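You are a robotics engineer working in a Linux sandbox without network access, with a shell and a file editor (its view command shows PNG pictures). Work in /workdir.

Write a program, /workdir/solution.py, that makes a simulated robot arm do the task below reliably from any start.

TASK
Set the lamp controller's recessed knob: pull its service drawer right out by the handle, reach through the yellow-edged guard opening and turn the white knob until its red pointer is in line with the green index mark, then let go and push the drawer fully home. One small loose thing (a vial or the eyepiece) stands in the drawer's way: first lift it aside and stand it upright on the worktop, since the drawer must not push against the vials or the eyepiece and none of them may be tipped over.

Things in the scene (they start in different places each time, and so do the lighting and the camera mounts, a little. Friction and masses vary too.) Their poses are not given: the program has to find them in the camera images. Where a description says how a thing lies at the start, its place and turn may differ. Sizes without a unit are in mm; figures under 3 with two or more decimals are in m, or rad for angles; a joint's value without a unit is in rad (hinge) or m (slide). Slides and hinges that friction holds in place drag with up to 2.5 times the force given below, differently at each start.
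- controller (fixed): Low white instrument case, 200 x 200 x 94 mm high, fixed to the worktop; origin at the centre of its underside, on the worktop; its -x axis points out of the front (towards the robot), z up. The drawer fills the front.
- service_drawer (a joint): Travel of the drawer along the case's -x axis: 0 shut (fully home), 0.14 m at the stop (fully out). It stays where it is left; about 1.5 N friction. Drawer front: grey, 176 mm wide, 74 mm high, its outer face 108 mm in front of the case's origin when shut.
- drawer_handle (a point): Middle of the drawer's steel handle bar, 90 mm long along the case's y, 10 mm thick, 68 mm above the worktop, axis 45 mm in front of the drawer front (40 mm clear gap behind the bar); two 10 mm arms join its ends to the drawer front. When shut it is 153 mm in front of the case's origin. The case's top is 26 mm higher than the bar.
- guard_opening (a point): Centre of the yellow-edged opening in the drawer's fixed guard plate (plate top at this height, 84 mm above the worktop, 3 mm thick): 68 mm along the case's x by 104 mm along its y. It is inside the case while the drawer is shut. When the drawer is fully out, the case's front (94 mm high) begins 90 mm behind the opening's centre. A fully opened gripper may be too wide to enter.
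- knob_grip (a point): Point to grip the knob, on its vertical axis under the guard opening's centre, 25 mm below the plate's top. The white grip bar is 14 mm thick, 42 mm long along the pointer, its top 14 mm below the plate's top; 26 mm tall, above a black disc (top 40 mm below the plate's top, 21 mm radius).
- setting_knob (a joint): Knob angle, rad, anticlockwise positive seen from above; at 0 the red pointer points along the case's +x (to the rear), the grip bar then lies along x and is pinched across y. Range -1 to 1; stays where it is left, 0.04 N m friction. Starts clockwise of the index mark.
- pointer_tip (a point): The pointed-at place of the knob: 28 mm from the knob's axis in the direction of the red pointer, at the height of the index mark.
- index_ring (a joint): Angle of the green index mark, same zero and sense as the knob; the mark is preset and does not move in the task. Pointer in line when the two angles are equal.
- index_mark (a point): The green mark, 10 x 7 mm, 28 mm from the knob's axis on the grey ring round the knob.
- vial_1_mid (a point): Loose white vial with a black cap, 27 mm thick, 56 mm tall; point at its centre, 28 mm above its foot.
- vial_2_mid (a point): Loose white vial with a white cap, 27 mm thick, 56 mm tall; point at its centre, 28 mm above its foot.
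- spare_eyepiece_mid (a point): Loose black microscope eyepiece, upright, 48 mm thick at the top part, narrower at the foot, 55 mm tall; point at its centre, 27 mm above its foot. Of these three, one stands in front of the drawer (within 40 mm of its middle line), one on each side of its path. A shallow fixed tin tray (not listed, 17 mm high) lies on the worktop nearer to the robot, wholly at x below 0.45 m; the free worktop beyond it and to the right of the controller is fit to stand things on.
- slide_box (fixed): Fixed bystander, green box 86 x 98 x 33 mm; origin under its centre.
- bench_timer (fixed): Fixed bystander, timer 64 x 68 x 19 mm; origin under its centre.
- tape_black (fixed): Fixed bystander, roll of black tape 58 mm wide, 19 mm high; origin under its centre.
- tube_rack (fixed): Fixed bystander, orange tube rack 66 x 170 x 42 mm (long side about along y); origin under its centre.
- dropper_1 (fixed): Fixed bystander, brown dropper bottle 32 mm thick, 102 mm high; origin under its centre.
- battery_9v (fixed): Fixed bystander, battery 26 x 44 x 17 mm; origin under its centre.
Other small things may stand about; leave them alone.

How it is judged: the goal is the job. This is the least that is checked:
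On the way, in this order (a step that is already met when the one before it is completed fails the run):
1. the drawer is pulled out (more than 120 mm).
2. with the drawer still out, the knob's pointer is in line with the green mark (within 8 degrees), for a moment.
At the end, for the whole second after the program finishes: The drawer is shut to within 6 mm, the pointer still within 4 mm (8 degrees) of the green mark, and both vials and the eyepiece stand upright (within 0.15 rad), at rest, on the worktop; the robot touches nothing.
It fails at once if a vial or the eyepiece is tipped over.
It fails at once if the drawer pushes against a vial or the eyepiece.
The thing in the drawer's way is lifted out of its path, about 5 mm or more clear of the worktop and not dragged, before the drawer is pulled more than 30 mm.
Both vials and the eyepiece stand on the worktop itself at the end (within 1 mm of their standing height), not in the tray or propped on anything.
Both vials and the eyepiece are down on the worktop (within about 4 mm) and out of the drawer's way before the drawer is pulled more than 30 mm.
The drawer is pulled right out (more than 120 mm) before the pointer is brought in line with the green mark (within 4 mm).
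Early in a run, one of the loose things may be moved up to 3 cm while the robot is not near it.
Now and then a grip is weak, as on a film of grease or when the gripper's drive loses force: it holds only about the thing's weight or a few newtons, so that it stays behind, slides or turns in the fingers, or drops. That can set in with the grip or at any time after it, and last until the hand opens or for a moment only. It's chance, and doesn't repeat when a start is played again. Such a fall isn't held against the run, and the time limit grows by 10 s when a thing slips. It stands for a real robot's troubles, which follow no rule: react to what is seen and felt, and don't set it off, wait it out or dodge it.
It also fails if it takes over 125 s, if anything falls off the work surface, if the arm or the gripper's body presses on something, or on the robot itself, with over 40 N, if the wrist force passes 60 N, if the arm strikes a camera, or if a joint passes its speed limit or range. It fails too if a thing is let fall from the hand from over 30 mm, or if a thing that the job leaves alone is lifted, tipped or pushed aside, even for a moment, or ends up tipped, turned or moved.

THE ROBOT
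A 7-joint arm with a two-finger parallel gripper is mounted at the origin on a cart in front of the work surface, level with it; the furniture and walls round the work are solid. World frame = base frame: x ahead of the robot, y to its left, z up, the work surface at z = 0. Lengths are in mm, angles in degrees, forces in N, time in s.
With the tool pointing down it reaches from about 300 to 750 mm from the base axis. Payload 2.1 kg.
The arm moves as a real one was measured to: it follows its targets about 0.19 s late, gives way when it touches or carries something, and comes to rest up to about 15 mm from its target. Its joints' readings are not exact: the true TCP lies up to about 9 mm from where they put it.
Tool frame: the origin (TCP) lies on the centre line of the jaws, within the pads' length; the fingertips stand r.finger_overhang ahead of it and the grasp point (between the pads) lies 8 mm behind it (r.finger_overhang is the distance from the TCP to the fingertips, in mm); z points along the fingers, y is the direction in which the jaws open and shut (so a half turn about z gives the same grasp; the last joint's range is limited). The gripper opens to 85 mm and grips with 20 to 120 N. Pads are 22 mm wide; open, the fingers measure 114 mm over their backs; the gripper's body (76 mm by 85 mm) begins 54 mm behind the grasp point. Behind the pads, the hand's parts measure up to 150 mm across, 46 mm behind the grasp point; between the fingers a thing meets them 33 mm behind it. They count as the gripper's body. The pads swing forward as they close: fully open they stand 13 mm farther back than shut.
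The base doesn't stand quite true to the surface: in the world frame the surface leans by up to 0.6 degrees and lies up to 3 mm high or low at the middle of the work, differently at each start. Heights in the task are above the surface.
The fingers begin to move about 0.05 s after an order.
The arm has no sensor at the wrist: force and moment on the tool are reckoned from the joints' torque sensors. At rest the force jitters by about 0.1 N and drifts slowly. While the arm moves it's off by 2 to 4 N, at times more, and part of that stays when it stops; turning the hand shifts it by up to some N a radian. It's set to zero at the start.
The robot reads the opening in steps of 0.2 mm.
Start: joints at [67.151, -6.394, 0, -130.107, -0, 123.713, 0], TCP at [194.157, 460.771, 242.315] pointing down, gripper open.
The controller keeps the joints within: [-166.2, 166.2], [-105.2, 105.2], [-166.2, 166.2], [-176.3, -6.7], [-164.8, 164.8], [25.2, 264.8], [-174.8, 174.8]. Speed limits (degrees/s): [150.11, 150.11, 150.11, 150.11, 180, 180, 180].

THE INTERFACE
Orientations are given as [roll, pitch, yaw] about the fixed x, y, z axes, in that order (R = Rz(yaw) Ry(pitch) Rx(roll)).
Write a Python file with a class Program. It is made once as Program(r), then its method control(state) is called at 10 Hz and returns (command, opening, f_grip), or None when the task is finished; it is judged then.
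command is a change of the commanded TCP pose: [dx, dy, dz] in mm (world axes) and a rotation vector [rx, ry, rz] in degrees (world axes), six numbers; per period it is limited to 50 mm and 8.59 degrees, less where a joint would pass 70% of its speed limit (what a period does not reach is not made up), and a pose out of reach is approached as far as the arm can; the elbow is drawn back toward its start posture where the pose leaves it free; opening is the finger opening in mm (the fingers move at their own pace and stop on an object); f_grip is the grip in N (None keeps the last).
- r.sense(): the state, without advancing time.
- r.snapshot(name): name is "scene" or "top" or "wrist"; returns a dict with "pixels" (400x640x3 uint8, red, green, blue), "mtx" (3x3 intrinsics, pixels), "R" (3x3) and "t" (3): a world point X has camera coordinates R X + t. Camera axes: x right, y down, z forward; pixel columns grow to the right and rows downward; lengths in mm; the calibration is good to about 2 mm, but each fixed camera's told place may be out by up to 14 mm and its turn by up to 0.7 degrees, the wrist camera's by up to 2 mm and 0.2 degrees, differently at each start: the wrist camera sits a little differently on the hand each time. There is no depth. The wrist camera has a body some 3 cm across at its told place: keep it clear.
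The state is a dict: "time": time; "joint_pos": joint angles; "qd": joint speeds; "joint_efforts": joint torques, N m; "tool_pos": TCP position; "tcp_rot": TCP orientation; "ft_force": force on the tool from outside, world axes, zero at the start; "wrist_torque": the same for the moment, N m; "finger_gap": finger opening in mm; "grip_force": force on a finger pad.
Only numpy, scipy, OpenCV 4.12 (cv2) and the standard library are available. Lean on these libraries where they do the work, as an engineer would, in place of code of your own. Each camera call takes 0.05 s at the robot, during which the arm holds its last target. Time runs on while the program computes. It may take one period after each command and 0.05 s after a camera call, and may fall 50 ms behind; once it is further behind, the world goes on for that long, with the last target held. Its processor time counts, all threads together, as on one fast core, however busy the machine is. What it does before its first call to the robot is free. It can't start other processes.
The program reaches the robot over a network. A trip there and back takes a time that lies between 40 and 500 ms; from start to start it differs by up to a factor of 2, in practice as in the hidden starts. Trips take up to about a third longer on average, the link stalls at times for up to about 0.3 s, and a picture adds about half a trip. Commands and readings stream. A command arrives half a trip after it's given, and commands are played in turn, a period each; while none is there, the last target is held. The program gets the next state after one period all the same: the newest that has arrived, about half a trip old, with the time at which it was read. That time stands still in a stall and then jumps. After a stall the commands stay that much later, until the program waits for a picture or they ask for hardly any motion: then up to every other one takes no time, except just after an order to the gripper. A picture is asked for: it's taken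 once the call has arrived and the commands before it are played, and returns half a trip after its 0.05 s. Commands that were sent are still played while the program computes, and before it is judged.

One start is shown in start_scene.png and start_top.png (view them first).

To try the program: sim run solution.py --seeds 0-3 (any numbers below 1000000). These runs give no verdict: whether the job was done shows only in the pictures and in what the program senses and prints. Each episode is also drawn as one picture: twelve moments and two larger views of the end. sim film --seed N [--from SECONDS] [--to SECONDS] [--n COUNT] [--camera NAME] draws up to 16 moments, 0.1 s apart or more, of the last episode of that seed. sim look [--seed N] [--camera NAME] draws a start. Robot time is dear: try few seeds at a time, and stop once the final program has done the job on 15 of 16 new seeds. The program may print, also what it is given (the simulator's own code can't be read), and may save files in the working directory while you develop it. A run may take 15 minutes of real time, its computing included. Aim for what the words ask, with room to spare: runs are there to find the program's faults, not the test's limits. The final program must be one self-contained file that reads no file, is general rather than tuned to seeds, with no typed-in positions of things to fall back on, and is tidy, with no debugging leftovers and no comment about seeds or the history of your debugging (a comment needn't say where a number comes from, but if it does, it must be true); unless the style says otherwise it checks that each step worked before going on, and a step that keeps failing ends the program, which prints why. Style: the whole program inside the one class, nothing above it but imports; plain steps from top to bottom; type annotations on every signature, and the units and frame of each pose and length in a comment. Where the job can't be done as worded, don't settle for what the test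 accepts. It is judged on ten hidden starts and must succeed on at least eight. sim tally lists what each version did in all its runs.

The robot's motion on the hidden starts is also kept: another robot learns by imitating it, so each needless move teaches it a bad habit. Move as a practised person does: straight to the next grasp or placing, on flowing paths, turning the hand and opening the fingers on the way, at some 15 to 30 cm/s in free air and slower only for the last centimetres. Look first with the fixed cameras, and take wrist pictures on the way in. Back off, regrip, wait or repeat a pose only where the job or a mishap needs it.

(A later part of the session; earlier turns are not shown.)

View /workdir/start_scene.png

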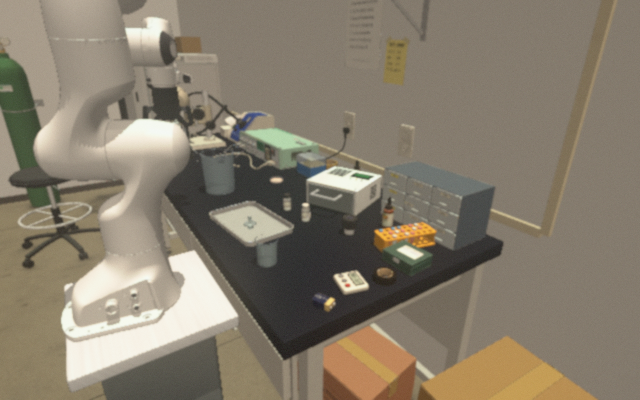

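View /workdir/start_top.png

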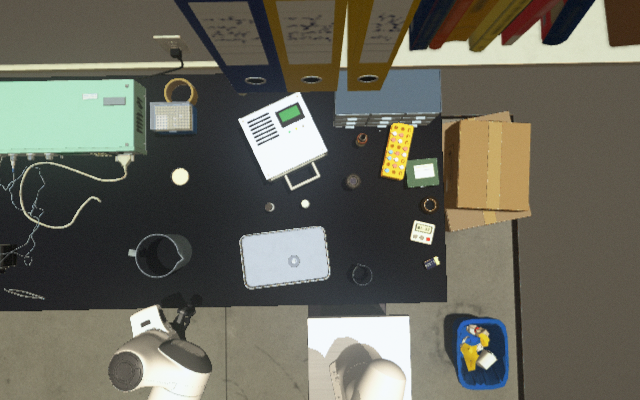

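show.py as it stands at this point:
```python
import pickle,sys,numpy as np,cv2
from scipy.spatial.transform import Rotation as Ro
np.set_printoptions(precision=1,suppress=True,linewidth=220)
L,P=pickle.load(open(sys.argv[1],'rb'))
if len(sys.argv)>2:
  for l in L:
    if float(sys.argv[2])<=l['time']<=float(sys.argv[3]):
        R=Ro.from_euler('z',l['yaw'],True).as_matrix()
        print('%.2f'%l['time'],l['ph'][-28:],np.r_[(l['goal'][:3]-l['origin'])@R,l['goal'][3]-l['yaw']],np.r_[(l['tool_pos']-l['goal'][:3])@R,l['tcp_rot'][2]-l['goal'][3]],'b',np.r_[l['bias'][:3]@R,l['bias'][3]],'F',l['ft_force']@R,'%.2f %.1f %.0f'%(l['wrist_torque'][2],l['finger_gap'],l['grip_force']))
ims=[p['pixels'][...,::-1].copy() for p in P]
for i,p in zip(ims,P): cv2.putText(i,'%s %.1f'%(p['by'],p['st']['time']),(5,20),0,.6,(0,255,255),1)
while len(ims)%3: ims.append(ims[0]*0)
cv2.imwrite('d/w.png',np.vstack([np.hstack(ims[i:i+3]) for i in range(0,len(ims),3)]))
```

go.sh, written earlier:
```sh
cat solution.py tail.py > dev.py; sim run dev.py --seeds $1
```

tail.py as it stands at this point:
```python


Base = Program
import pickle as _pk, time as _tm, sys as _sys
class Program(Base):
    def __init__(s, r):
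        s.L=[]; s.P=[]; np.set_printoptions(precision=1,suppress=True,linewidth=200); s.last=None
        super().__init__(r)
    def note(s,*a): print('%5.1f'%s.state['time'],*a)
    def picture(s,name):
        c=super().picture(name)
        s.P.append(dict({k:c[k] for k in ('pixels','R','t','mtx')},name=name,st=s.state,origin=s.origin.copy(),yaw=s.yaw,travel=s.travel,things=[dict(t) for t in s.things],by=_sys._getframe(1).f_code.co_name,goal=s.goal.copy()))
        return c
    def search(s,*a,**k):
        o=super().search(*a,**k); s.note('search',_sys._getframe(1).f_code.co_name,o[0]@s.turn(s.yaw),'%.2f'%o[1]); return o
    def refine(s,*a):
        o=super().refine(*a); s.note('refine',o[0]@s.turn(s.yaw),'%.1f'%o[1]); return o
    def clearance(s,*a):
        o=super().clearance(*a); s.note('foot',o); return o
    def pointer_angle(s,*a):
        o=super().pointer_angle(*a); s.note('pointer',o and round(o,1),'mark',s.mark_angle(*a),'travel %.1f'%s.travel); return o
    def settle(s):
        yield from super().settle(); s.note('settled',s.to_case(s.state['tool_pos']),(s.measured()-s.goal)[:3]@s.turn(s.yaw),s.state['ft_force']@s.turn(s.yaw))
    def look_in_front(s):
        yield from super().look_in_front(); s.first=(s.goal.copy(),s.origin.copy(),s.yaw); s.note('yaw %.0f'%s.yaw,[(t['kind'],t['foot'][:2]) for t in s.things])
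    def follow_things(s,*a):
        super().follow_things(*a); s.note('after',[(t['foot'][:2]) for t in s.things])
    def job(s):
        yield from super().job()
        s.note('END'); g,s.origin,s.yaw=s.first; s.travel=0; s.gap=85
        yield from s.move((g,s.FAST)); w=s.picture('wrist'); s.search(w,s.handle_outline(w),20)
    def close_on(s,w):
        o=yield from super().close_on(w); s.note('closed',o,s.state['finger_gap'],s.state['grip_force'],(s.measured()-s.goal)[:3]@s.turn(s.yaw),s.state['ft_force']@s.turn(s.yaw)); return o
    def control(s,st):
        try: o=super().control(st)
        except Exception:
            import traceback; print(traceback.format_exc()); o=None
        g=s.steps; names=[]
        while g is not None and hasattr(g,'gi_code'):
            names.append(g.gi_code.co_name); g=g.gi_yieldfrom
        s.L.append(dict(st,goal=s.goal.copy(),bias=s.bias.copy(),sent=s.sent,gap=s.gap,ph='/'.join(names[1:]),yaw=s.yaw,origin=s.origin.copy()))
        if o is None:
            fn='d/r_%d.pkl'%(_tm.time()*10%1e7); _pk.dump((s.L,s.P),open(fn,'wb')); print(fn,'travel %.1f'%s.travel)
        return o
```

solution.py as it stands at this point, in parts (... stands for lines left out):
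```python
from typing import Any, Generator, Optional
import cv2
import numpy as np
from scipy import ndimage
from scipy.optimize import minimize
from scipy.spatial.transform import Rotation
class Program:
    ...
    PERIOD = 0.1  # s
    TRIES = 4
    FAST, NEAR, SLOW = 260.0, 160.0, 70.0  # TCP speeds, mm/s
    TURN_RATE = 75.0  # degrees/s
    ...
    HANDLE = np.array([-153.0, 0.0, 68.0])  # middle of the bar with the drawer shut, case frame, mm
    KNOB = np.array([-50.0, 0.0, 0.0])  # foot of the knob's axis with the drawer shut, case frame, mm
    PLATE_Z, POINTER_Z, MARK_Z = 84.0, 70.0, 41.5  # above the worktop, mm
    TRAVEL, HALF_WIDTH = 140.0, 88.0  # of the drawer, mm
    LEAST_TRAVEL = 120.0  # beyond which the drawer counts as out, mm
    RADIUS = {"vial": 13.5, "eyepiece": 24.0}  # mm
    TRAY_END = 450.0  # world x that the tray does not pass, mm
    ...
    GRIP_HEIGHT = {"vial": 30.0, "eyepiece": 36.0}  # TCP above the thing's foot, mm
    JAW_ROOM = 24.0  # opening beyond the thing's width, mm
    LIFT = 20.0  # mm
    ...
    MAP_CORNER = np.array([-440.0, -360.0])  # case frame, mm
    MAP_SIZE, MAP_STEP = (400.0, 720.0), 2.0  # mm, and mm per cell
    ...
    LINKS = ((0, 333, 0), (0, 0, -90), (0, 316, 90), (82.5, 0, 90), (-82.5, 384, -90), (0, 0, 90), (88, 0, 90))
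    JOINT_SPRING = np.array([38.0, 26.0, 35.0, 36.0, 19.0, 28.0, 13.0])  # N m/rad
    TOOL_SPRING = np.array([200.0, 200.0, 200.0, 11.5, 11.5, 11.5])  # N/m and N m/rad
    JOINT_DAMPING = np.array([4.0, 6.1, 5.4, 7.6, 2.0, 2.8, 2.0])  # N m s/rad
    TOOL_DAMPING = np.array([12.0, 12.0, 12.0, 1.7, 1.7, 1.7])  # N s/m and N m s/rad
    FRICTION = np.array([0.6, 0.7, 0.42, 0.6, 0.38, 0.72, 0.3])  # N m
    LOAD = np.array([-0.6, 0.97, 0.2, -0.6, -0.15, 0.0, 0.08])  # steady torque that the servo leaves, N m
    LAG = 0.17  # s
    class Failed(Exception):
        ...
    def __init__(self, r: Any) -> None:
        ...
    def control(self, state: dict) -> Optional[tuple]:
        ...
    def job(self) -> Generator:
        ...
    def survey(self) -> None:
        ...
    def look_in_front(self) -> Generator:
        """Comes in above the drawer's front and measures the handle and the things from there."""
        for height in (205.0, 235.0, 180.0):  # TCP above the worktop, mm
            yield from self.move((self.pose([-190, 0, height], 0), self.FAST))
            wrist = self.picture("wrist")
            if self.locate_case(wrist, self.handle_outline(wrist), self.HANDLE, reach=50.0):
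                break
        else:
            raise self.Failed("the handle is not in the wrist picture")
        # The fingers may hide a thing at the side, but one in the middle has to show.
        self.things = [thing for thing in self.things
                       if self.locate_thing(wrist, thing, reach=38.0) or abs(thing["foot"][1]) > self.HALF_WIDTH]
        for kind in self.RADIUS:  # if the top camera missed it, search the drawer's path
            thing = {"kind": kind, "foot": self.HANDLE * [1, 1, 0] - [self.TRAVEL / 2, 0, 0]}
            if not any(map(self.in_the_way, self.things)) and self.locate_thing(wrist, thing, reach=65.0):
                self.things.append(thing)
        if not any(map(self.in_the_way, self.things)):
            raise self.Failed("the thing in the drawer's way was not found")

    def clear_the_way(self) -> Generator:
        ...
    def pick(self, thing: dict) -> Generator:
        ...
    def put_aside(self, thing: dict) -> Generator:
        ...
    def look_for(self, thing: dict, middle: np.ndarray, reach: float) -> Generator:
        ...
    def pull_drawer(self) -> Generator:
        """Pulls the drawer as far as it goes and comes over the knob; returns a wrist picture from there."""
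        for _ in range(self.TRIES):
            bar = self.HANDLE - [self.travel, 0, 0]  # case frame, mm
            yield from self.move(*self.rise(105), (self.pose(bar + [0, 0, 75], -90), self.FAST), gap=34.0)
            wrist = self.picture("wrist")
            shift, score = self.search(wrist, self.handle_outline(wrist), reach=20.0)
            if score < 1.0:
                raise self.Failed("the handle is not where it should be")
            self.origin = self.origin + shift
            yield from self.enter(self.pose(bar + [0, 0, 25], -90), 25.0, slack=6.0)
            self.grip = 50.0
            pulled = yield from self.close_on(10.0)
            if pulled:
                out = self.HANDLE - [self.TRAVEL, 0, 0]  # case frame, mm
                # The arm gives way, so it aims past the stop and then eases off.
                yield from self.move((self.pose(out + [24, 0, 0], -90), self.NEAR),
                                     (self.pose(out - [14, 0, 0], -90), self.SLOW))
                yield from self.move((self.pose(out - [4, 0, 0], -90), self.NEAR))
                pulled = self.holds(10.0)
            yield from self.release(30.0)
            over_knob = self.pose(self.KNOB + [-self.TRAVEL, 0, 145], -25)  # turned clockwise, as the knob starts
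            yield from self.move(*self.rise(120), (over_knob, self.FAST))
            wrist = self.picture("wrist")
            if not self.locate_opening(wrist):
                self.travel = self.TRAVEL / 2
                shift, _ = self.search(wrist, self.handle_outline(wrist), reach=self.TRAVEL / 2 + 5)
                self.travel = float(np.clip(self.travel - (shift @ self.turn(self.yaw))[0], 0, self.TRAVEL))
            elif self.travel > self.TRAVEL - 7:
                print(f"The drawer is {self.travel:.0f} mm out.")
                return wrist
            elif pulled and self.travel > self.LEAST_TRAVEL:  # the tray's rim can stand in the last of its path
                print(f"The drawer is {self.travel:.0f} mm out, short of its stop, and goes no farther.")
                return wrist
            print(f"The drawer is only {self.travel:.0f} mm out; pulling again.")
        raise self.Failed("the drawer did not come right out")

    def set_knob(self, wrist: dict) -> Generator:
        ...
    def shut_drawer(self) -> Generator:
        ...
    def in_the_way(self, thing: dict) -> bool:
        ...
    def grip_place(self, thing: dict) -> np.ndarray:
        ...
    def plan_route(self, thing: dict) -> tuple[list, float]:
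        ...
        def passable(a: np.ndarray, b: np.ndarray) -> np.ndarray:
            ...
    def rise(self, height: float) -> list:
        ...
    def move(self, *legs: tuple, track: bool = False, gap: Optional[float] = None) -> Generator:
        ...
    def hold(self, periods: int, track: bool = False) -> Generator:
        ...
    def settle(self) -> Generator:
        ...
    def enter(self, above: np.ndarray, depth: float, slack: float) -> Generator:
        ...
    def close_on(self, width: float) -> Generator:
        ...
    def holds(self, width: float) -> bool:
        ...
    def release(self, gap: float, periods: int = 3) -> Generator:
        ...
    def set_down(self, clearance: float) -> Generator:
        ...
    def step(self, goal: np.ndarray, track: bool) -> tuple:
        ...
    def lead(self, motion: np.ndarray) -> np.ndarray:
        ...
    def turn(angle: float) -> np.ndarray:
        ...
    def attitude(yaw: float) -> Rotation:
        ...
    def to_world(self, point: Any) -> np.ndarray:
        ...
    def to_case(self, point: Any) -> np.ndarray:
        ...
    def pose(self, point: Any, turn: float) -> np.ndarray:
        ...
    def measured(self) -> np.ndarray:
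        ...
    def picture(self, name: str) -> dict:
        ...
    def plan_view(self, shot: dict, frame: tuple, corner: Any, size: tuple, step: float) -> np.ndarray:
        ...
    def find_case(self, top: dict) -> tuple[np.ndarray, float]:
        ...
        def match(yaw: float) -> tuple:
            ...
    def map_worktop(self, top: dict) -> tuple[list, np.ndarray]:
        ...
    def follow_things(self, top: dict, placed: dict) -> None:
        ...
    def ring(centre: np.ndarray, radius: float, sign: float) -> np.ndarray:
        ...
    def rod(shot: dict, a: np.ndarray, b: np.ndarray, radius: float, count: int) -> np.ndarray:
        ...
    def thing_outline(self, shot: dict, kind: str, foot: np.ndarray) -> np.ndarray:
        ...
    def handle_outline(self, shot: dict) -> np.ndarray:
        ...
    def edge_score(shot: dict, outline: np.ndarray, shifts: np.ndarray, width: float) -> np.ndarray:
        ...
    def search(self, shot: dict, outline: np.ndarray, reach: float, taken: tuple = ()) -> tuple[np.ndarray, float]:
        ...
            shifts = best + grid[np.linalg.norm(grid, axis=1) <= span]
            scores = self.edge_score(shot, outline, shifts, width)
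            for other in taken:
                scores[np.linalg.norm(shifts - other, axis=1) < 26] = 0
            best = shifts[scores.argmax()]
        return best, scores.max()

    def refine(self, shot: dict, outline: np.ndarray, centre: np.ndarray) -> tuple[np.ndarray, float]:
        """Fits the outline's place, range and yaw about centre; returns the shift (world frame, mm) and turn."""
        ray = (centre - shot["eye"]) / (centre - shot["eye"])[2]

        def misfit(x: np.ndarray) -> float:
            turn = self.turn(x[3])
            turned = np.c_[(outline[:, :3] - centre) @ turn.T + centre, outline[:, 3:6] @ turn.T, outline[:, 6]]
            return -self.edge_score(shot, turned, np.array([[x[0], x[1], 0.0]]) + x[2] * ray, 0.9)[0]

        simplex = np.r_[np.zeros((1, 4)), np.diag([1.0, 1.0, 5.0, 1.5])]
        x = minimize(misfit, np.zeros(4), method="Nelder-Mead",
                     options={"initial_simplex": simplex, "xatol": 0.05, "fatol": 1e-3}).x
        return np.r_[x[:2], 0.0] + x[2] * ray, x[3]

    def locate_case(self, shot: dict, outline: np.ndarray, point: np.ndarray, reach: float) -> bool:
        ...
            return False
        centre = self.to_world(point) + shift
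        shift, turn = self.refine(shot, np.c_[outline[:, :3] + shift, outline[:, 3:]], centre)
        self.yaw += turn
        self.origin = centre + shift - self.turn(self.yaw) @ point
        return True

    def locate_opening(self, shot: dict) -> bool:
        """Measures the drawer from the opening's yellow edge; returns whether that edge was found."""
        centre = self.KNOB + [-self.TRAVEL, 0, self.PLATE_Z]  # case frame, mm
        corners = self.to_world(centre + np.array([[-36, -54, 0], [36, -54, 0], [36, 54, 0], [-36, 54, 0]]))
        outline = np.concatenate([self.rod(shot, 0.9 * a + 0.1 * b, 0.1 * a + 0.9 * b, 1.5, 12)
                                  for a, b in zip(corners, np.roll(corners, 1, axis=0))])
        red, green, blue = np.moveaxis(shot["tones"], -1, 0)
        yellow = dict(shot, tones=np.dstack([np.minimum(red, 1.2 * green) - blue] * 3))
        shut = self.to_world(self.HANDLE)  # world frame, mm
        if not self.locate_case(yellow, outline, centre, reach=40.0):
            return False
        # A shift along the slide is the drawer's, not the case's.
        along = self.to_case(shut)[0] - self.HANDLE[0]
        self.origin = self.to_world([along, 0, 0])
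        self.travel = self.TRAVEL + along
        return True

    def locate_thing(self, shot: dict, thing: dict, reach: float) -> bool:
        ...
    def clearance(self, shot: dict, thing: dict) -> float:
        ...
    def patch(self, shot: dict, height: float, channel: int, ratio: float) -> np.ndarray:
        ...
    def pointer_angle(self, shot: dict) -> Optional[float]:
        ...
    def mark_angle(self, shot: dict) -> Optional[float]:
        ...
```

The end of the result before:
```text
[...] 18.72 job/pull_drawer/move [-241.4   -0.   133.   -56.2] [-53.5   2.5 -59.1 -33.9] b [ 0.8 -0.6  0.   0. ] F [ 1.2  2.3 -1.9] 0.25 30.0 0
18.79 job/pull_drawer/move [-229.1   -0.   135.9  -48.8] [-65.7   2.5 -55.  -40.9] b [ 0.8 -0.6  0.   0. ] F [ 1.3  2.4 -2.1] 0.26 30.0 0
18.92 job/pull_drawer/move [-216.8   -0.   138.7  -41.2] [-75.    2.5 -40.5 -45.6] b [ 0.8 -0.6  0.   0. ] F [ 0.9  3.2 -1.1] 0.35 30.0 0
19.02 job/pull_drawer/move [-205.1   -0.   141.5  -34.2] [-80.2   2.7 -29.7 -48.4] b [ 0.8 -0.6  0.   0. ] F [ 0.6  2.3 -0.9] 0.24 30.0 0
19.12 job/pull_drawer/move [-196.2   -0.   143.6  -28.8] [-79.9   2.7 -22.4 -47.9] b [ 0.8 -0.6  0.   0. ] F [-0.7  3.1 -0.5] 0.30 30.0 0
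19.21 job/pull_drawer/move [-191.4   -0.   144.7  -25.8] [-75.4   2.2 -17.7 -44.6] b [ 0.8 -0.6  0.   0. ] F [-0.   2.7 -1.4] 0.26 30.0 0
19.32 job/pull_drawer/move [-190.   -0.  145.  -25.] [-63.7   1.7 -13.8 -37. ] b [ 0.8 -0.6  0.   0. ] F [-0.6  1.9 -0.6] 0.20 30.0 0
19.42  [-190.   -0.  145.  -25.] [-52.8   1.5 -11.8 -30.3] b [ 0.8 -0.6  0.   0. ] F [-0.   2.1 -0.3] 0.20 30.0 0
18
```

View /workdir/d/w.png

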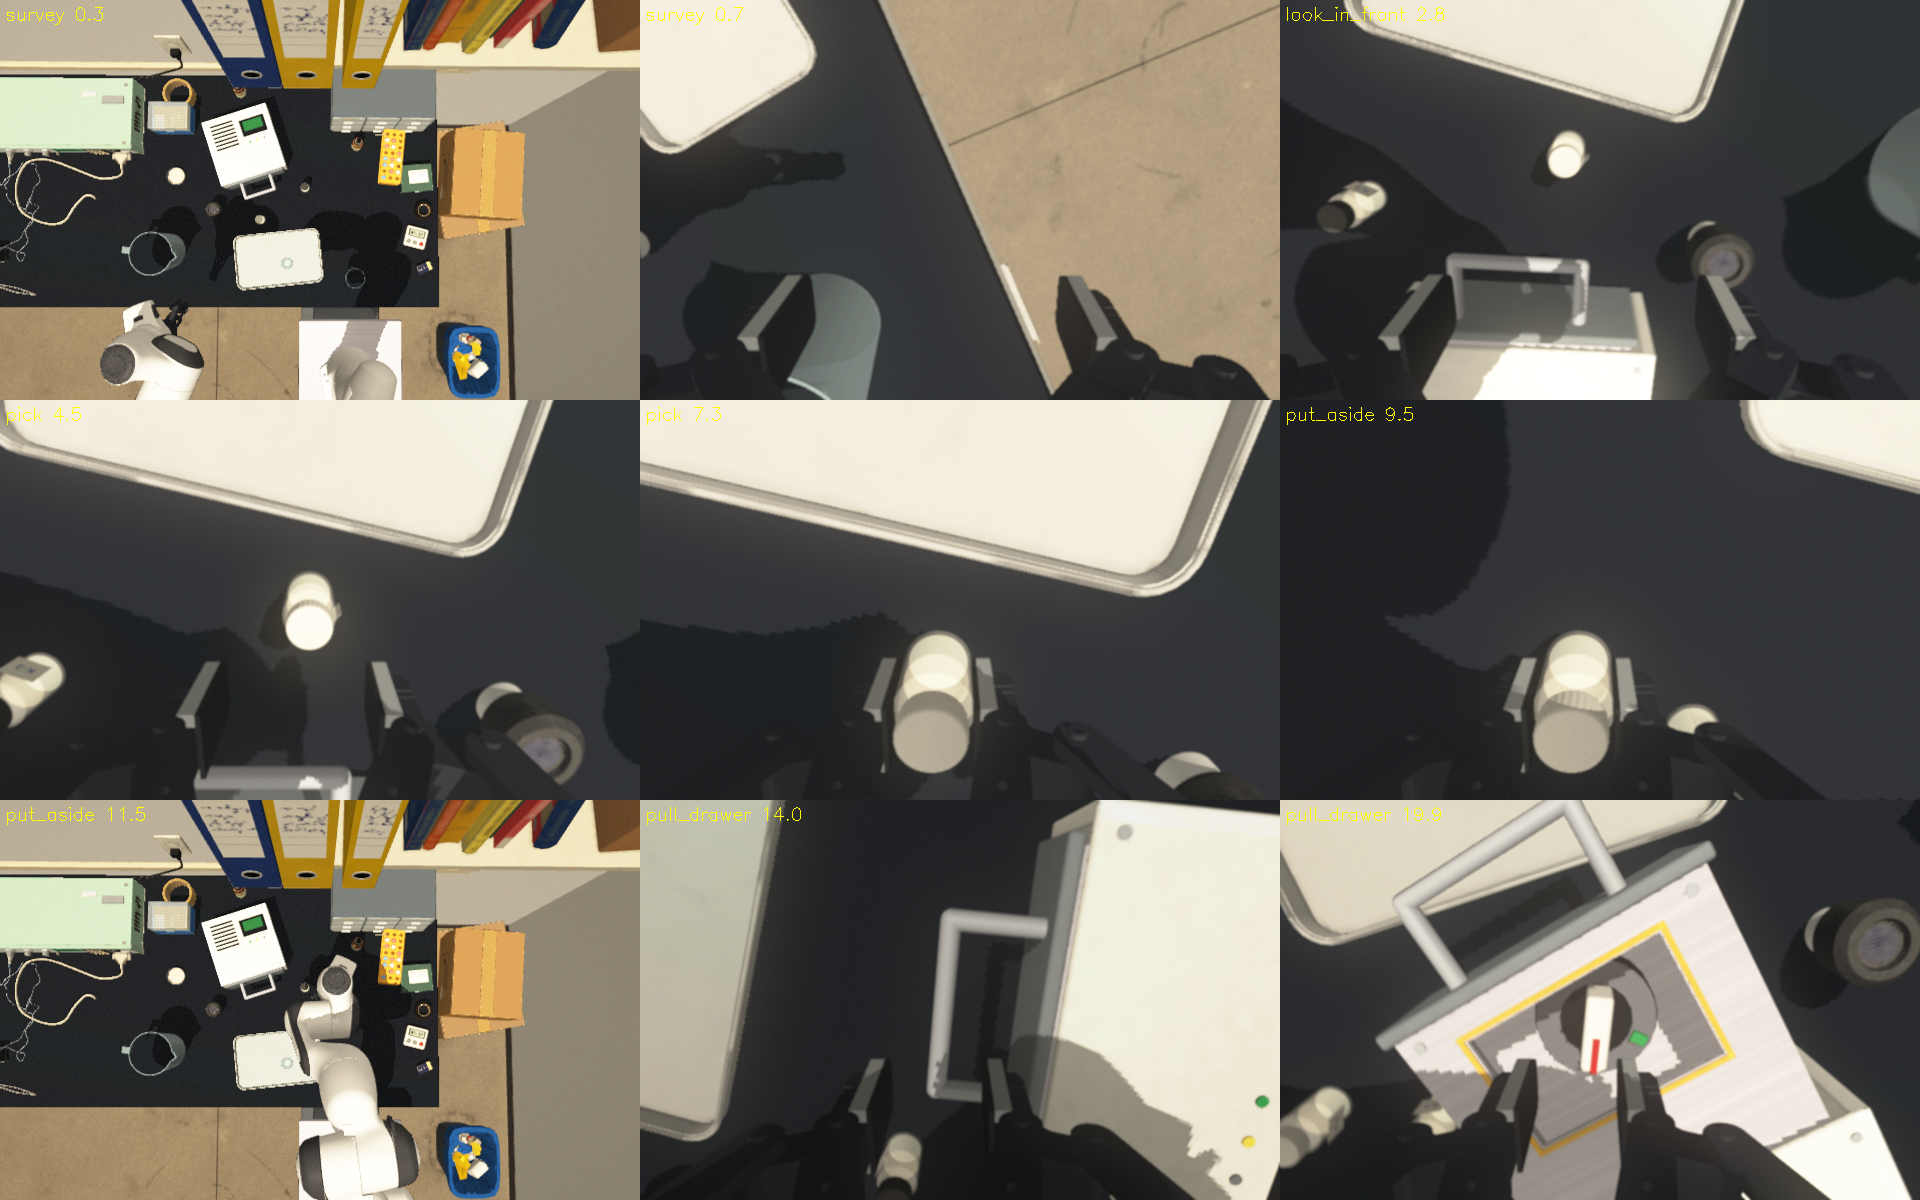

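```bash
cd /workdir && cat > an11.py <<'E'
import pickle,glob,numpy as np,cv2,sys
from solution import Program
np.set_printoptions(precision=1,suppress=True,linewidth=220)
def shot(p):
    s=dict(p); s['eye']=-s['R'].T@s['t']; s['tones']=cv2.GaussianBlur(np.sqrt(s['pixels'].astype(np.float32)),(0,0),.7); return s
class Q(Program):
    def __init__(s): pass
    def search(s,*a,**k):
        o=super().search(*a,**k); s.sc=o[1]; return o
for f in sorted(glob.glob('d/r_*.pkl')):
    L,P=pickle.load(open(f,'rb'))
    pp=[p for p in P if p['by']=='pull_drawer']
    if len(pp)<2: continue
    q=Q(); p=pp[0]; q.origin,q.yaw,q.travel=p['origin'].copy(),p['yaw'],0
    s=shot(p); ok=q.locate_case(s,q.handle_outline(s),q.HANDLE,20); 
    out=[f,'top %.1f look %.1f'%(P[2]['yaw'],p['yaw']),'handle %.1f (%.2f) dz %.1f'%(q.yaw-p['yaw'],q.sc,q.origin[2]-p['origin'][2])]
    p=pp[1]; s=shot(p)
    for d in (-4,-2,0,2,4):
        q.origin,q.yaw=p['origin'].copy(),p['yaw']; c=q.to_world([-190,0,0]); q.yaw+=d; q.origin+=c-q.to_world([-190,0,0])
        ok=q.locate_opening(s); out.append('| %.2f %s'%(q.sc,'%.1f t%.0f z%.1f'%(q.yaw-p['yaw'],q.travel,q.origin[2]-p['origin'][2]) if ok else '-'))
    print(*out)
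E
python3 an11.py
```

```text
d/r_2199964.pkl top 24.0 look 23.5 handle 0.4 (2.52) dz -0.1 | 0.78 - | 1.85 0.0 t141 z0.7 | 2.41 0.0 t141 z0.6 | 1.90 0.1 t141 z0.7 | 0.86 -
d/r_2199980.pkl top 15.0 look 14.2 handle 0.5 (2.24) dz -1.6 | 0.81 - | 1.80 0.3 t139 z-0.6 | 2.32 0.3 t139 z-0.7 | 1.94 0.3 t139 z-0.7 | 0.73 -
d/r_2200017.pkl top 31.0 look 31.5 handle -0.3 (2.45) dz -2.4 | 0.83 - | 1.75 0.2 t139 z0.0 | 2.38 0.2 t139 z0.1 | 2.01 0.3 t139 z0.1 | 0.70 -
d/r_2200082.pkl top 36.0 look 37.3 handle 0.2 (2.17) dz -0.6 | 0.60 - | 1.61 0.1 t141 z0.9 | 2.12 0.0 t141 z0.9 | 1.73 0.0 t141 z0.8 | 0.64 -
d/r_2208582.pkl top 37.0 look 37.5 handle 0.2 (2.30) dz 0.0 | 0.84 - | 1.00 - | 1.03 - | 0.89 - | 0.79 -
d/r_2208686.pkl top 22.0 look 23.2 handle -0.5 (2.25) dz -1.1 | 0.80 - | 1.03 - | 1.05 - | 1.00 - | 0.80 -
d/r_2215469.pkl top 20.0 look 21.0 handle -0.3 (2.13) dz -1.1 | 0.74 - | 1.71 0.1 t127 z1.2 | 2.22 0.1 t127 z1.3 | 1.80 0.1 t127 z1.3 | 0.64 -
d/r_2220380.pkl top 19.0 look 19.6 handle -0.8 (2.10) dz 6.4 | 0.74 - | 1.12 - | 1.08 - | 0.84 - | 0.47 -
```

```bash
cd /workdir && cp solution.py v10.py && python3 - <<'E'
s=open('solution.py').read()
old=s[s.index("    def refine("):s.index("    def locate_opening(")]
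new='''    def refine(self, shot: dict, outline: np.ndarray, centre: np.ndarray) -> tuple[np.ndarray, float, float]:
        """Fits the outline's place, range and yaw about centre; returns shift (world frame, mm), turn and score."""
        ray = (centre - shot["eye"]) / (centre - shot["eye"])[2]

        def misfit(x: np.ndarray, width: float) -> float:
            turn = self.turn(x[3])
            turned = np.c_[(outline[:, :3] - centre) @ turn.T + centre, outline[:, 3:6] @ turn.T, outline[:, 6]]
            return -self.edge_score(shot, turned, np.array([[x[0], x[1], 0.0]]) + x[2] * ray, width)[0]

        x, simplex = np.zeros(4), np.r_[np.zeros((1, 4)), np.diag([1.0, 1.0, 5.0, 1.5])]
        for width in (2.0, 0.9):  # mm
            fit = minimize(misfit, x, args=(width,), method="Nelder-Mead",
                           options={"initial_simplex": x + width * simplex, "xatol": 0.05, "fatol": 1e-3})
            x = fit.x
        return np.r_[x[:2], 0.0] + x[2] * ray, x[3], -fit.fun

    def locate_case(self, shot: dict, outline: np.ndarray, point: np.ndarray, reach: float) -> bool:
        """Corrects the case's frame from the outline of a part centred on point (case frame, mm)."""
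        shift, _ = self.search(shot, outline, reach)
        centre = self.to_world(point) + shift
        shift, turn, score = self.refine(shot, np.c_[outline[:, :3] + shift, outline[:, 3:]], centre)
        if score < 1.6:
            return False
        self.yaw += turn
        self.origin = centre + shift - self.turn(self.yaw) @ point
        return True

'''
open('solution.py','w').write(s.replace(old,new))
E
cat > an11.py <<'E'
import pickle,glob,numpy as np,cv2,sys,time
from solution import Program
np.set_printoptions(precision=1,suppress=True,linewidth=220)
def shot(p):
    s=dict(p); s['eye']=-s['R'].T@s['t']; s['tones']=cv2.GaussianBlur(np.sqrt(s['pixels'].astype(np.float32)),(0,0),.7); return s
class Q(Program):
    def __init__(s): pass
    def refine(s,*a,**k):
        o=super().refine(*a,**k); s.sc=o[2]; return o
for f in sorted(glob.glob('d/r_*.pkl')):
    L,P=pickle.load(open(f,'rb'))
    pp=[p for p in P if p['by']=='pull_drawer']
    if len(pp)<2: continue
    q=Q(); print(f); z0=pp[0]['origin'][2]; y0=pp[0]['yaw']
    for nm,p in (('look',P[2]),('handle',pp[0]),('open',pp[1])):
        s=shot(p); out=[]; t=time.time()
        for d,dz in ((0,0),(-3,0),(3,0),(0,-8),(0,8),(2,7),(-2,-7)):
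            q.origin,q.yaw,q.travel=p['origin'].copy(),p['yaw'],0; c=q.to_world([-170,0,0]); q.yaw+=d; q.origin+=c-q.to_world([-170,0,-dz])
            ok=q.locate_opening(s) if nm=='open' else q.locate_case(s,q.handle_outline(s),q.HANDLE,50 if nm=='look' else 20)
            out.append('| %.2f %-16s'%(q.sc,'%.1f t%.0f z%.1f'%(q.yaw-y0,q.travel,q.origin[2]-z0) if ok else '-'))
        print('  %-6s'%nm,*out,'%.0fms'%((time.time()-t)/7*1e3))
E
python3 an11.py
```

```text
d/r_2199964.pkl
  look   | 2.72 -0.0 t0 z-0.0    | 2.72 -0.0 t0 z-0.0    | 2.72 -0.0 t0 z0.1     | 2.72 0.0 t0 z0.4      | 2.72 0.1 t0 z-0.1     | 2.72 0.1 t0 z-0.0     | 2.72 0.0 t0 z0.1      67ms
  handle | 2.52 0.4 t0 z-0.3     | 2.51 -0.8 t0 z-0.3    | 2.53 0.3 t0 z-0.2     | 2.52 0.4 t0 z-0.2     | 2.52 0.4 t0 z-0.3     | 2.52 0.4 t0 z-0.1     | 2.51 -0.9 t0 z-0.1    31ms
  open   | 2.42 0.0 t141 z0.7    | 2.42 0.0 t141 z0.7    | 2.42 0.1 t141 z0.7    | 2.42 0.1 t141 z0.7    | 2.42 0.0 t141 z0.7    | 2.42 0.0 t141 z0.7    | 2.42 0.0 t141 z0.7    49ms
d/r_2199980.pkl
  look   | 2.42 0.0 t0 z-0.2     | 2.42 0.2 t0 z-0.1     | 2.42 -0.0 t0 z-0.2    | 2.42 0.2 t0 z-0.2     | 2.43 0.0 t0 z-0.3     | 2.42 0.0 t0 z-0.2     | 2.42 0.0 t0 z-0.2     74ms
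  handle | 2.27 0.5 t0 z-1.6     | 2.27 0.6 t0 z-1.6     | 2.27 0.6 t0 z-1.5     | 2.27 0.5 t0 z-1.6     | 2.27 0.5 t0 z-1.7     | 2.27 0.5 t0 z-1.8     | 2.27 0.5 t0 z-1.6     58ms
  open   | 2.34 0.3 t139 z-0.7   | 2.34 0.3 t139 z-0.6   | 2.34 0.3 t140 z-0.6   | 2.34 0.3 t140 z-0.6   | 2.34 0.3 t140 z-0.7   | 2.34 0.3 t140 z-0.6   | 2.34 0.3 t139 z-0.6   83ms
d/r_2200017.pkl
  look   | 2.64 -0.0 t0 z-0.1    | 2.64 0.0 t0 z0.0      | 2.64 0.0 t0 z0.1      | 2.64 0.0 t0 z-0.3     | 2.64 -0.1 t0 z0.2     | 2.64 0.0 t0 z-0.3     | 2.64 0.0 t0 z0.2      63ms
  handle | 2.51 -0.3 t0 z-2.5    | 2.52 -0.8 t0 z-3.0    | 2.51 -0.3 t0 z-2.6    | 2.52 -0.8 t0 z-3.0    | 2.52 -0.9 t0 z-2.9    | 2.52 -0.8 t0 z-3.0    | 2.52 -0.8 t0 z-3.0    45ms
  open   | 2.39 0.3 t139 z0.1    | 2.39 0.2 t139 z0.1    | 2.39 0.2 t139 z0.1    | 2.39 0.2 t139 z0.1    | 2.39 0.2 t139 z0.0    | 2.39 0.2 t139 z0.1    | 2.39 0.2 t139 z0.1    67ms
d/r_2200082.pkl
  look   | 2.49 -0.1 t0 z0.1     | 2.49 -0.2 t0 z0.2     | 2.49 0.0 t0 z-0.1     | 2.49 -0.1 t0 z-0.0    | 2.49 -0.2 t0 z-0.0    | 2.49 0.1 t0 z0.3      | 2.49 0.0 t0 z-0.0     54ms
  handle | 2.18 0.1 t0 z-0.7     | 2.16 -1.3 t0 z-0.4    | 2.18 0.2 t0 z-0.6     | 2.18 0.2 t0 z-0.7     | 2.18 0.2 t0 z-0.6     | 2.18 0.2 t0 z-0.6     | 2.16 -1.3 t0 z-0.7    33ms
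  open   | 2.16 0.0 t141 z0.9    | 2.16 0.1 t141 z0.9    | 2.16 0.0 t141 z0.8    | 2.16 0.0 t141 z0.9    | 2.16 0.1 t141 z0.9    | 2.16 0.0 t141 z0.9    | 2.16 0.1 t141 z0.8    53ms
d/r_2208582.pkl
  look   | 2.60 0.0 t0 z0.1      | 2.60 0.0 t0 z0.1      | 2.60 0.0 t0 z-0.0     | 2.60 0.0 t0 z-0.1     | 2.60 -0.0 t0 z-0.1    | 2.60 -0.0 t0 z-0.1    | 2.60 -0.1 t0 z0.1     59ms
  handle | 2.31 0.2 t0 z-0.1     | 2.31 -0.2 t0 z-0.4    | 2.31 0.2 t0 z-0.2     | 2.31 -0.3 t0 z0.1     | 2.31 0.2 t0 z-0.1     | 2.31 0.2 t0 z-0.1     | 2.31 -0.2 t0 z-0.2    68ms
  open   | 1.11 -                | 1.11 -                | 1.11 -                | 0.85 -                | 0.75 -                | 0.84 -                | 0.75 -                114ms
d/r_2208686.pkl
  look   | 2.45 -0.1 t0 z0.2     | 2.45 -0.1 t0 z0.1     | 2.46 -0.2 t0 z0.0     | 2.45 0.0 t0 z0.2      | 2.46 -0.0 t0 z0.1     | 2.46 -0.1 t0 z0.2     | 2.45 -0.1 t0 z0.2     73ms
  handle | 2.28 -0.5 t0 z-1.2    | 2.28 -0.6 t0 z-0.9    | 2.28 -0.5 t0 z-1.1    | 2.28 -0.5 t0 z-1.0    | 2.28 -0.5 t0 z-1.1    | 2.28 -0.5 t0 z-1.0    | 2.28 -0.5 t0 z-1.2    64ms
  open   | 1.07 -                | 1.07 -                | 1.07 -                | 0.81 -                | 0.77 -                | 0.81 -                | 0.81 -                51ms
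d/r_2215469.pkl
  look   | 2.18 0.1 t0 z0.2      | 2.18 0.1 t0 z-0.1     | 2.18 0.2 t0 z0.3      | 2.18 0.1 t0 z-0.0     | 2.18 0.1 t0 z0.1      | 2.18 0.2 t0 z0.2      | 2.18 0.1 t0 z-0.1     43ms
  handle | 2.16 -0.4 t0 z-1.1    | 2.16 -0.3 t0 z-1.2    | 2.16 -0.4 t0 z-0.9    | 2.16 -0.4 t0 z-1.0    | 2.16 -0.3 t0 z-1.2    | 2.16 -0.4 t0 z-1.1    | 2.16 -0.4 t0 z-1.2    35ms
  open   | 2.27 0.0 t127 z1.2    | 2.27 0.1 t127 z1.3    | 2.27 0.1 t127 z1.3    | 2.27 0.0 t127 z1.3    | 2.27 0.1 t127 z1.2    | 2.27 0.1 t127 z1.3    | 2.27 0.1 t127 z1.2    59ms
d/r_2220380.pkl
  look   | 1.98 0.0 t0 z0.1      | 1.98 0.1 t0 z0.4      | 1.98 0.0 t0 z0.2      | 1.98 -0.1 t0 z0.0     | 1.98 0.0 t0 z-0.1     | 1.98 -0.0 t0 z0.2     | 1.98 -0.2 t0 z0.1     75ms
  handle | 2.40 -0.8 t0 z6.5     | 2.39 -0.8 t0 z6.3     | 2.40 -0.8 t0 z6.5     | 2.40 -0.8 t0 z6.4     | 2.40 -0.8 t0 z6.5     | 2.39 -0.8 t0 z6.5     | 2.39 -0.8 t0 z6.6     59ms
  open   | 2.22 -0.5 t140 z7.4   | 2.22 -0.6 t140 z7.3   | 2.22 -0.6 t140 z7.4   | 1.42 -                | 2.22 -0.5 t140 z7.4   | 2.22 -0.6 t140 z7.4   | 1.42 -                82ms
```

```bash
cd /workdir && python3 - <<'E'
s=open('solution.py').read()
s=s.replace("self.pose([-190, 0, height], 0)","self.pose([-165, 0, height], 0)")
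old='''            shift, score = self.search(wrist, self.handle_outline(wrist), reach=20.0)
            if score < 1.0:
                raise self.Failed("the handle is not where it should be")
            self.origin = self.origin + shift
'''
new='''            # The bar may not show against the bright tray; the grip then tells whether it is where it was.
            self.locate_case(wrist, self.handle_outline(wrist), bar, reach=20.0)
'''
assert old in s
s=s.replace(old,new)
open('solution.py','w').write(s)
t=open('tail.py').read()
t=t.replace("'%.1f'%o[1]); return o\n    def clearance","'%.1f score %.2f'%o[1:]); return o\n    def clearance")
open('tail.py','w').write(t)
E
bash go.sh 203; python3 show.py $(ls -t d/r_*.pkl | head -1)
```

View /workdir/d/w.png

```text
seed 203: ran (30.83 s)
  peaks (forces smoothed over 0.04 s; joint_speed as a share of its limit): {'wrist_N': 10.17, 'joint_speed': 0.52}
  printed:
      2.9 search locate_case [  8.9 -29.3   0. ] 2.27
      2.9 refine [-1.2  0.5  2.8] -0.2 score 2.30
      2.9 search locate_thing [-0.  -1.3  0. ] 1.94
      2.9 search locate_thing [-0.6  0.6  0. ] 2.13
      2.9 search locate_thing [-6.9 -6.5  0. ] 1.33
      2.9 yaw 19 [('vial', array([-174. , -134.3])), ('vial', array([-223.6,   28.6])), ('eyepiece', array([-152.9,  149.5]))]
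      4.5 search locate_thing [-3.9  3.4  0. ] 2.40
      6.2 closed True 25.461 29.52250144444406 [-0.8 -1.2  0.5] [-0.7  0.8 -0.7]
      7.3 foot 16.519326519610175
      9.6 foot 16.519041906037813
     11.2 settled [-218.4 -209.2   31.7] [1.6 0.8 5.3] [-2.1  0.8  1.2]
     11.8 after [array([-174. , -134.3]), array([-218.4, -209.2]), array([-152.9,  149.5])]
    The vial was carried 17 mm clear of the worktop and stands aside.
     14.2 search locate_case [-1.8  1.   0. ] 2.31
     14.2 refine [-0.1 -0.4 -1.3] -0.3 score 2.33
     15.8 closed True 8.073 51.67781710624695 [-1. -3.  1.] [-3.6  0.8 -4.1]
     20.0 search locate_case [0.5 1.5 0. ] 2.16
     20.0 refine [-0.4  0.1  1.4] 0.4 score 2.21
    The drawer is 140 mm out.
     20.0 pointer -35.8 mark 31.85888241199587 travel 139.9
     21.7 closed True 13.040999999999999 40.23420453071594 [-0.4  0.4  0.5] [-2.2  1.4  1.3]
     23.9 pointer 31.0 mark None travel 139.9
    The pointer is at 31.0 degrees, the mark at 31.9.
     27.3 settled [-169.6   -1.9   68.3] [-15.6  -1.9   0.3] [-8.3  1.3  1.6]
    Done: the knob is set and the drawer is home.
     28.1 END
     29.4 search job [-0.7  1.5  0. ] 2.41
    d/r_2222166.pkl travel 0.0
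seed 203 drawn, picture: /workdir/pics/film_40_203.png
1 run
```

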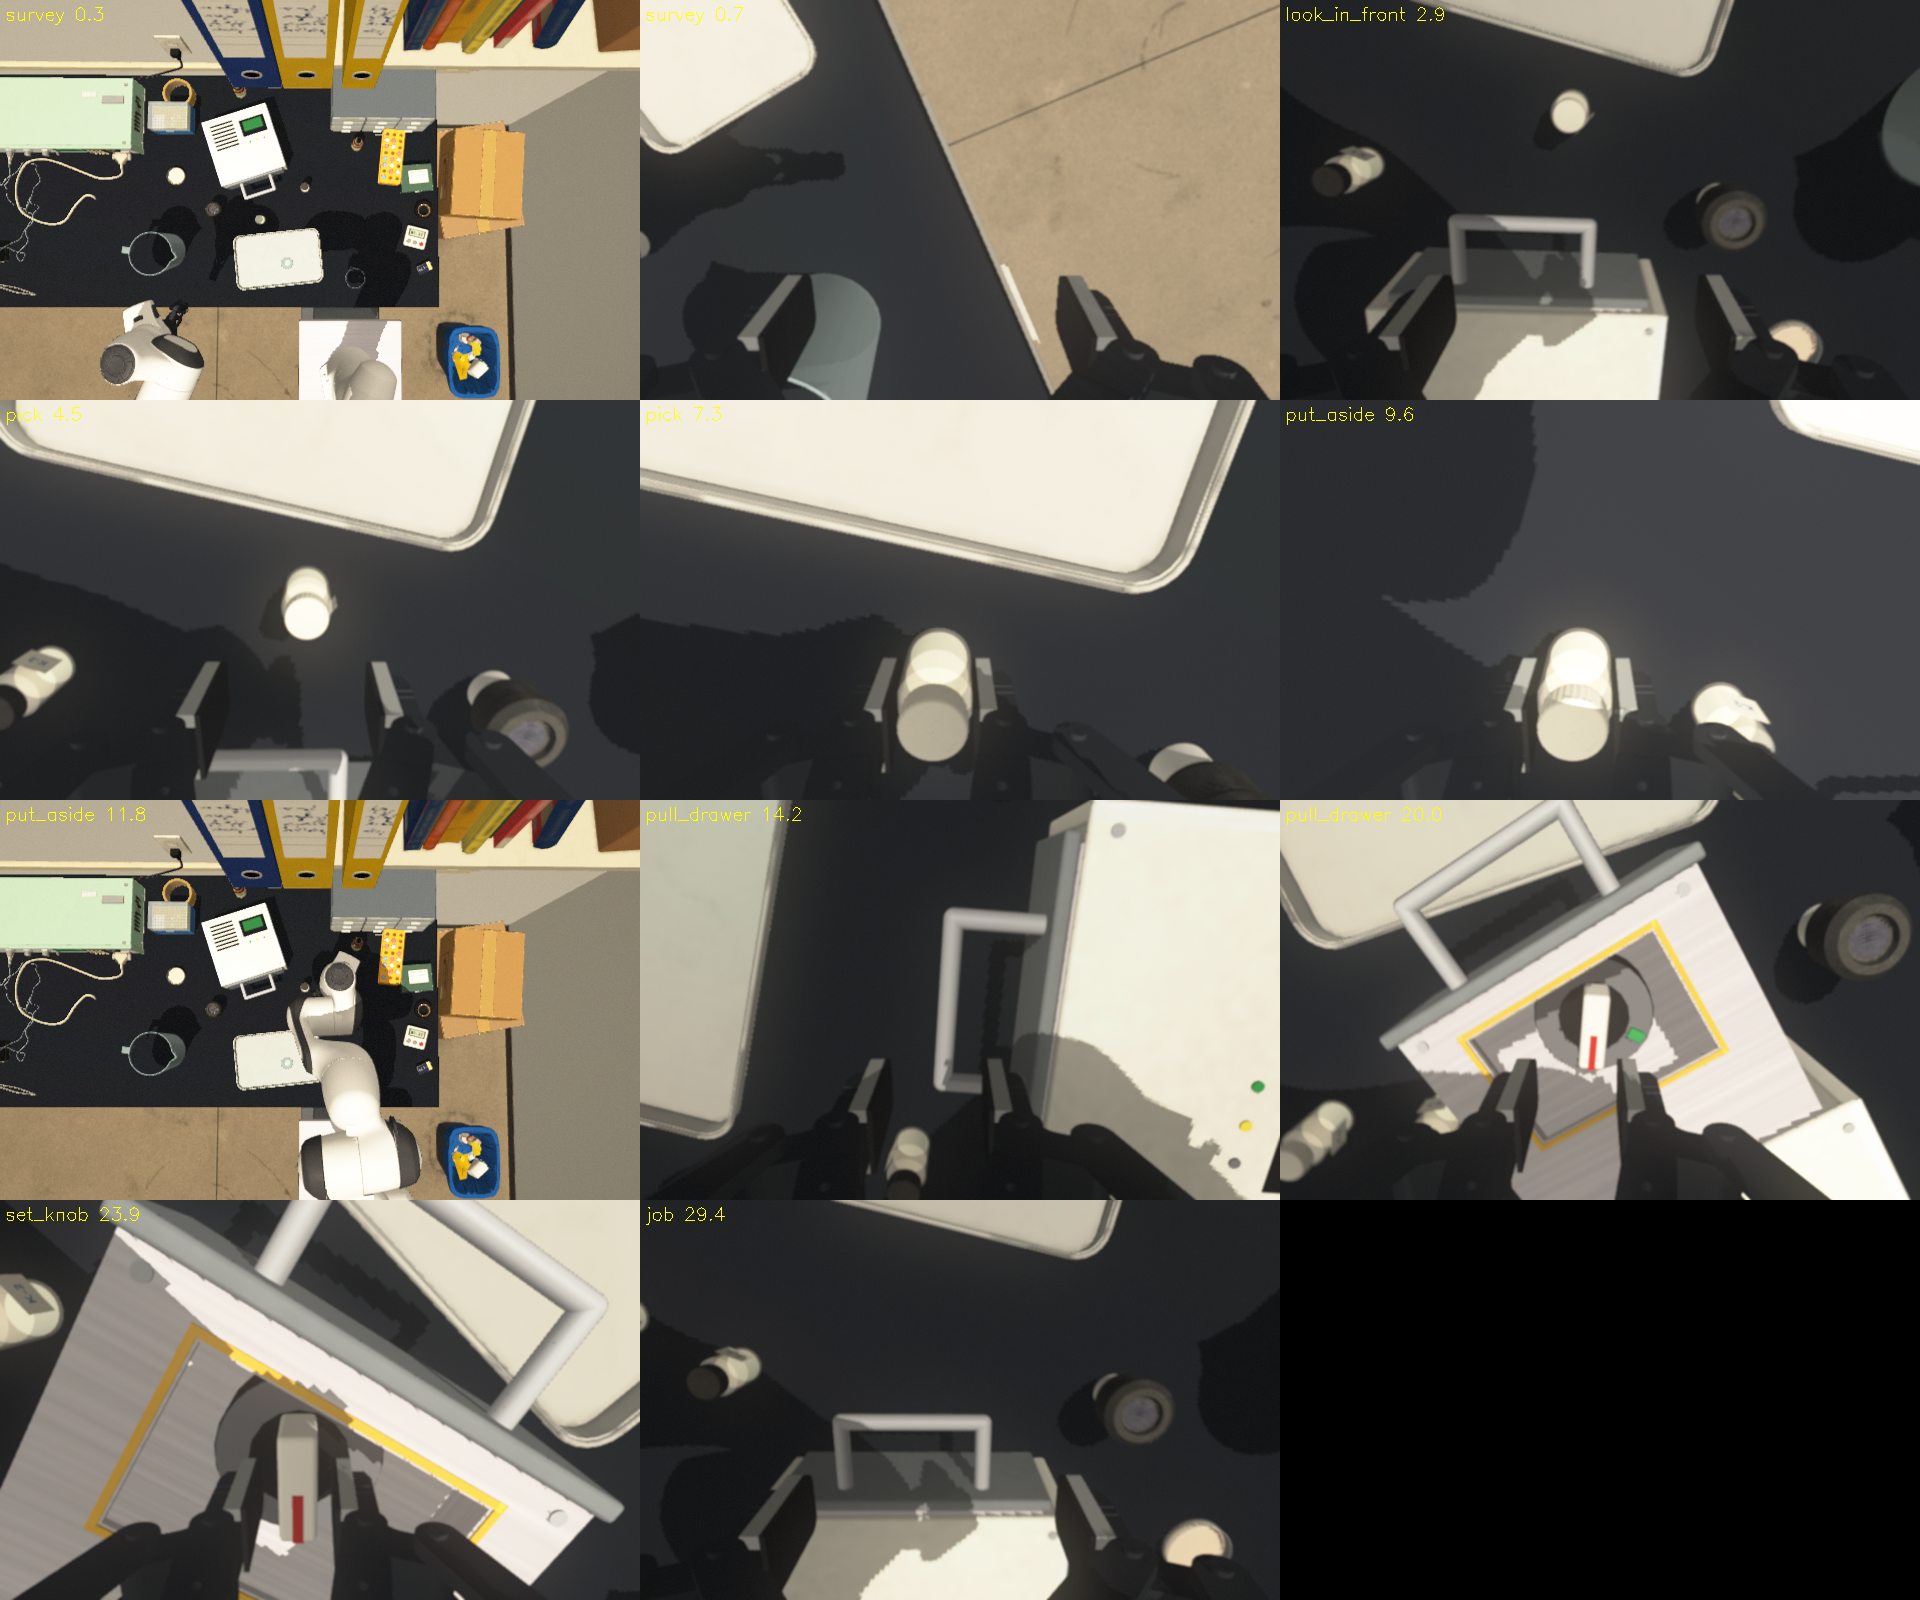

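```bash
cd /workdir && awk 'length>120' solution.py; python3 -m pyflakes solution.py 2>&1 | head; md5sum solution.py; sim run solution.py --seeds 300-305
```

```text
4f6602b51d3a30571691a44691e3b9ec  solution.py
seed 300: ran (32.55 s)
  peaks (forces smoothed over 0.04 s; joint_speed as a share of its limit): {'wrist_N': 12.7, 'joint_speed': 0.56}
  printed:
    The vial was carried 18 mm clear of the worktop and stands aside.
    The drawer is 141 mm out.
    The pointer is at 35.4 degrees, the mark at 36.7.
    Done: the knob is set and the drawer is home.
seed 301: ran (26.39 s, 0.05 s of it while the program computed)
  peaks (forces smoothed over 0.04 s; joint_speed as a share of its limit): {'wrist_N': 11.69, 'joint_speed': 0.53}
  printed:
    The vial was carried 19 mm clear of the worktop and stands aside.
    The drawer is 139 mm out.
    Stopped: the pointer could not be set to the mark.
seed 302: ran (31.22 s, 0.05 s of it while the program computed)
  peaks (forces smoothed over 0.04 s; joint_speed as a share of its limit): {'wrist_N': 11.82, 'joint_speed': 0.53}
  printed:
    The eyepiece was carried 18 mm clear of the worktop and stands aside.
    The drawer is 139 mm out.
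    The pointer is at 16.7 degrees, the mark at 17.6.
    Done: the knob is set and the drawer is home.
seed 303: ran (29.32 s)
  peaks (forces smoothed over 0.04 s; joint_speed as a share of its limit): {'wrist_N': 11.03, 'joint_speed': 0.48}
  printed:
    The vial was carried 17 mm clear of the worktop and stands aside.
    The drawer is 141 mm out.
    The pointer is at 23.9 degrees, the mark at 25.2.
    Done: the knob is set and the drawer is home.
seed 304: ran (29.94 s)
  peaks (forces smoothed over 0.04 s; joint_speed as a share of its limit): {'wrist_N': 12.25, 'joint_speed': 0.5}
  printed:
    The vial was carried 17 mm clear of the worktop and stands aside.
    The drawer is 141 mm out.
    The pointer is at 30.8 degrees, the mark at 31.7.
    Done: the knob is set and the drawer is home.
seed 305: ran (30.52 s)
  peaks (forces smoothed over 0.04 s; joint_speed as a share of its limit): {'wrist_N': 12.6, 'joint_speed': 0.52}
  printed:
    The eyepiece was carried 18 mm clear of the worktop and stands aside.
    The drawer is 141 mm out.
    The pointer is at 13.0 degrees, the mark at 14.1.
    Done: the knob is set and the drawer is home.
seed 300 drawn, picture: /workdir/pics/film_46_300.png
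seed 301 drawn, picture: /workdir/pics/film_46_301.png
seed 302 drawn, picture: /workdir/pics/film_46_302.png
seed 303 drawn, picture: /workdir/pics/film_46_303.png
seed 304 drawn, picture: /workdir/pics/film_46_304.png
seed 305 drawn, picture: /workdir/pics/film_46_305.png
6 run
```

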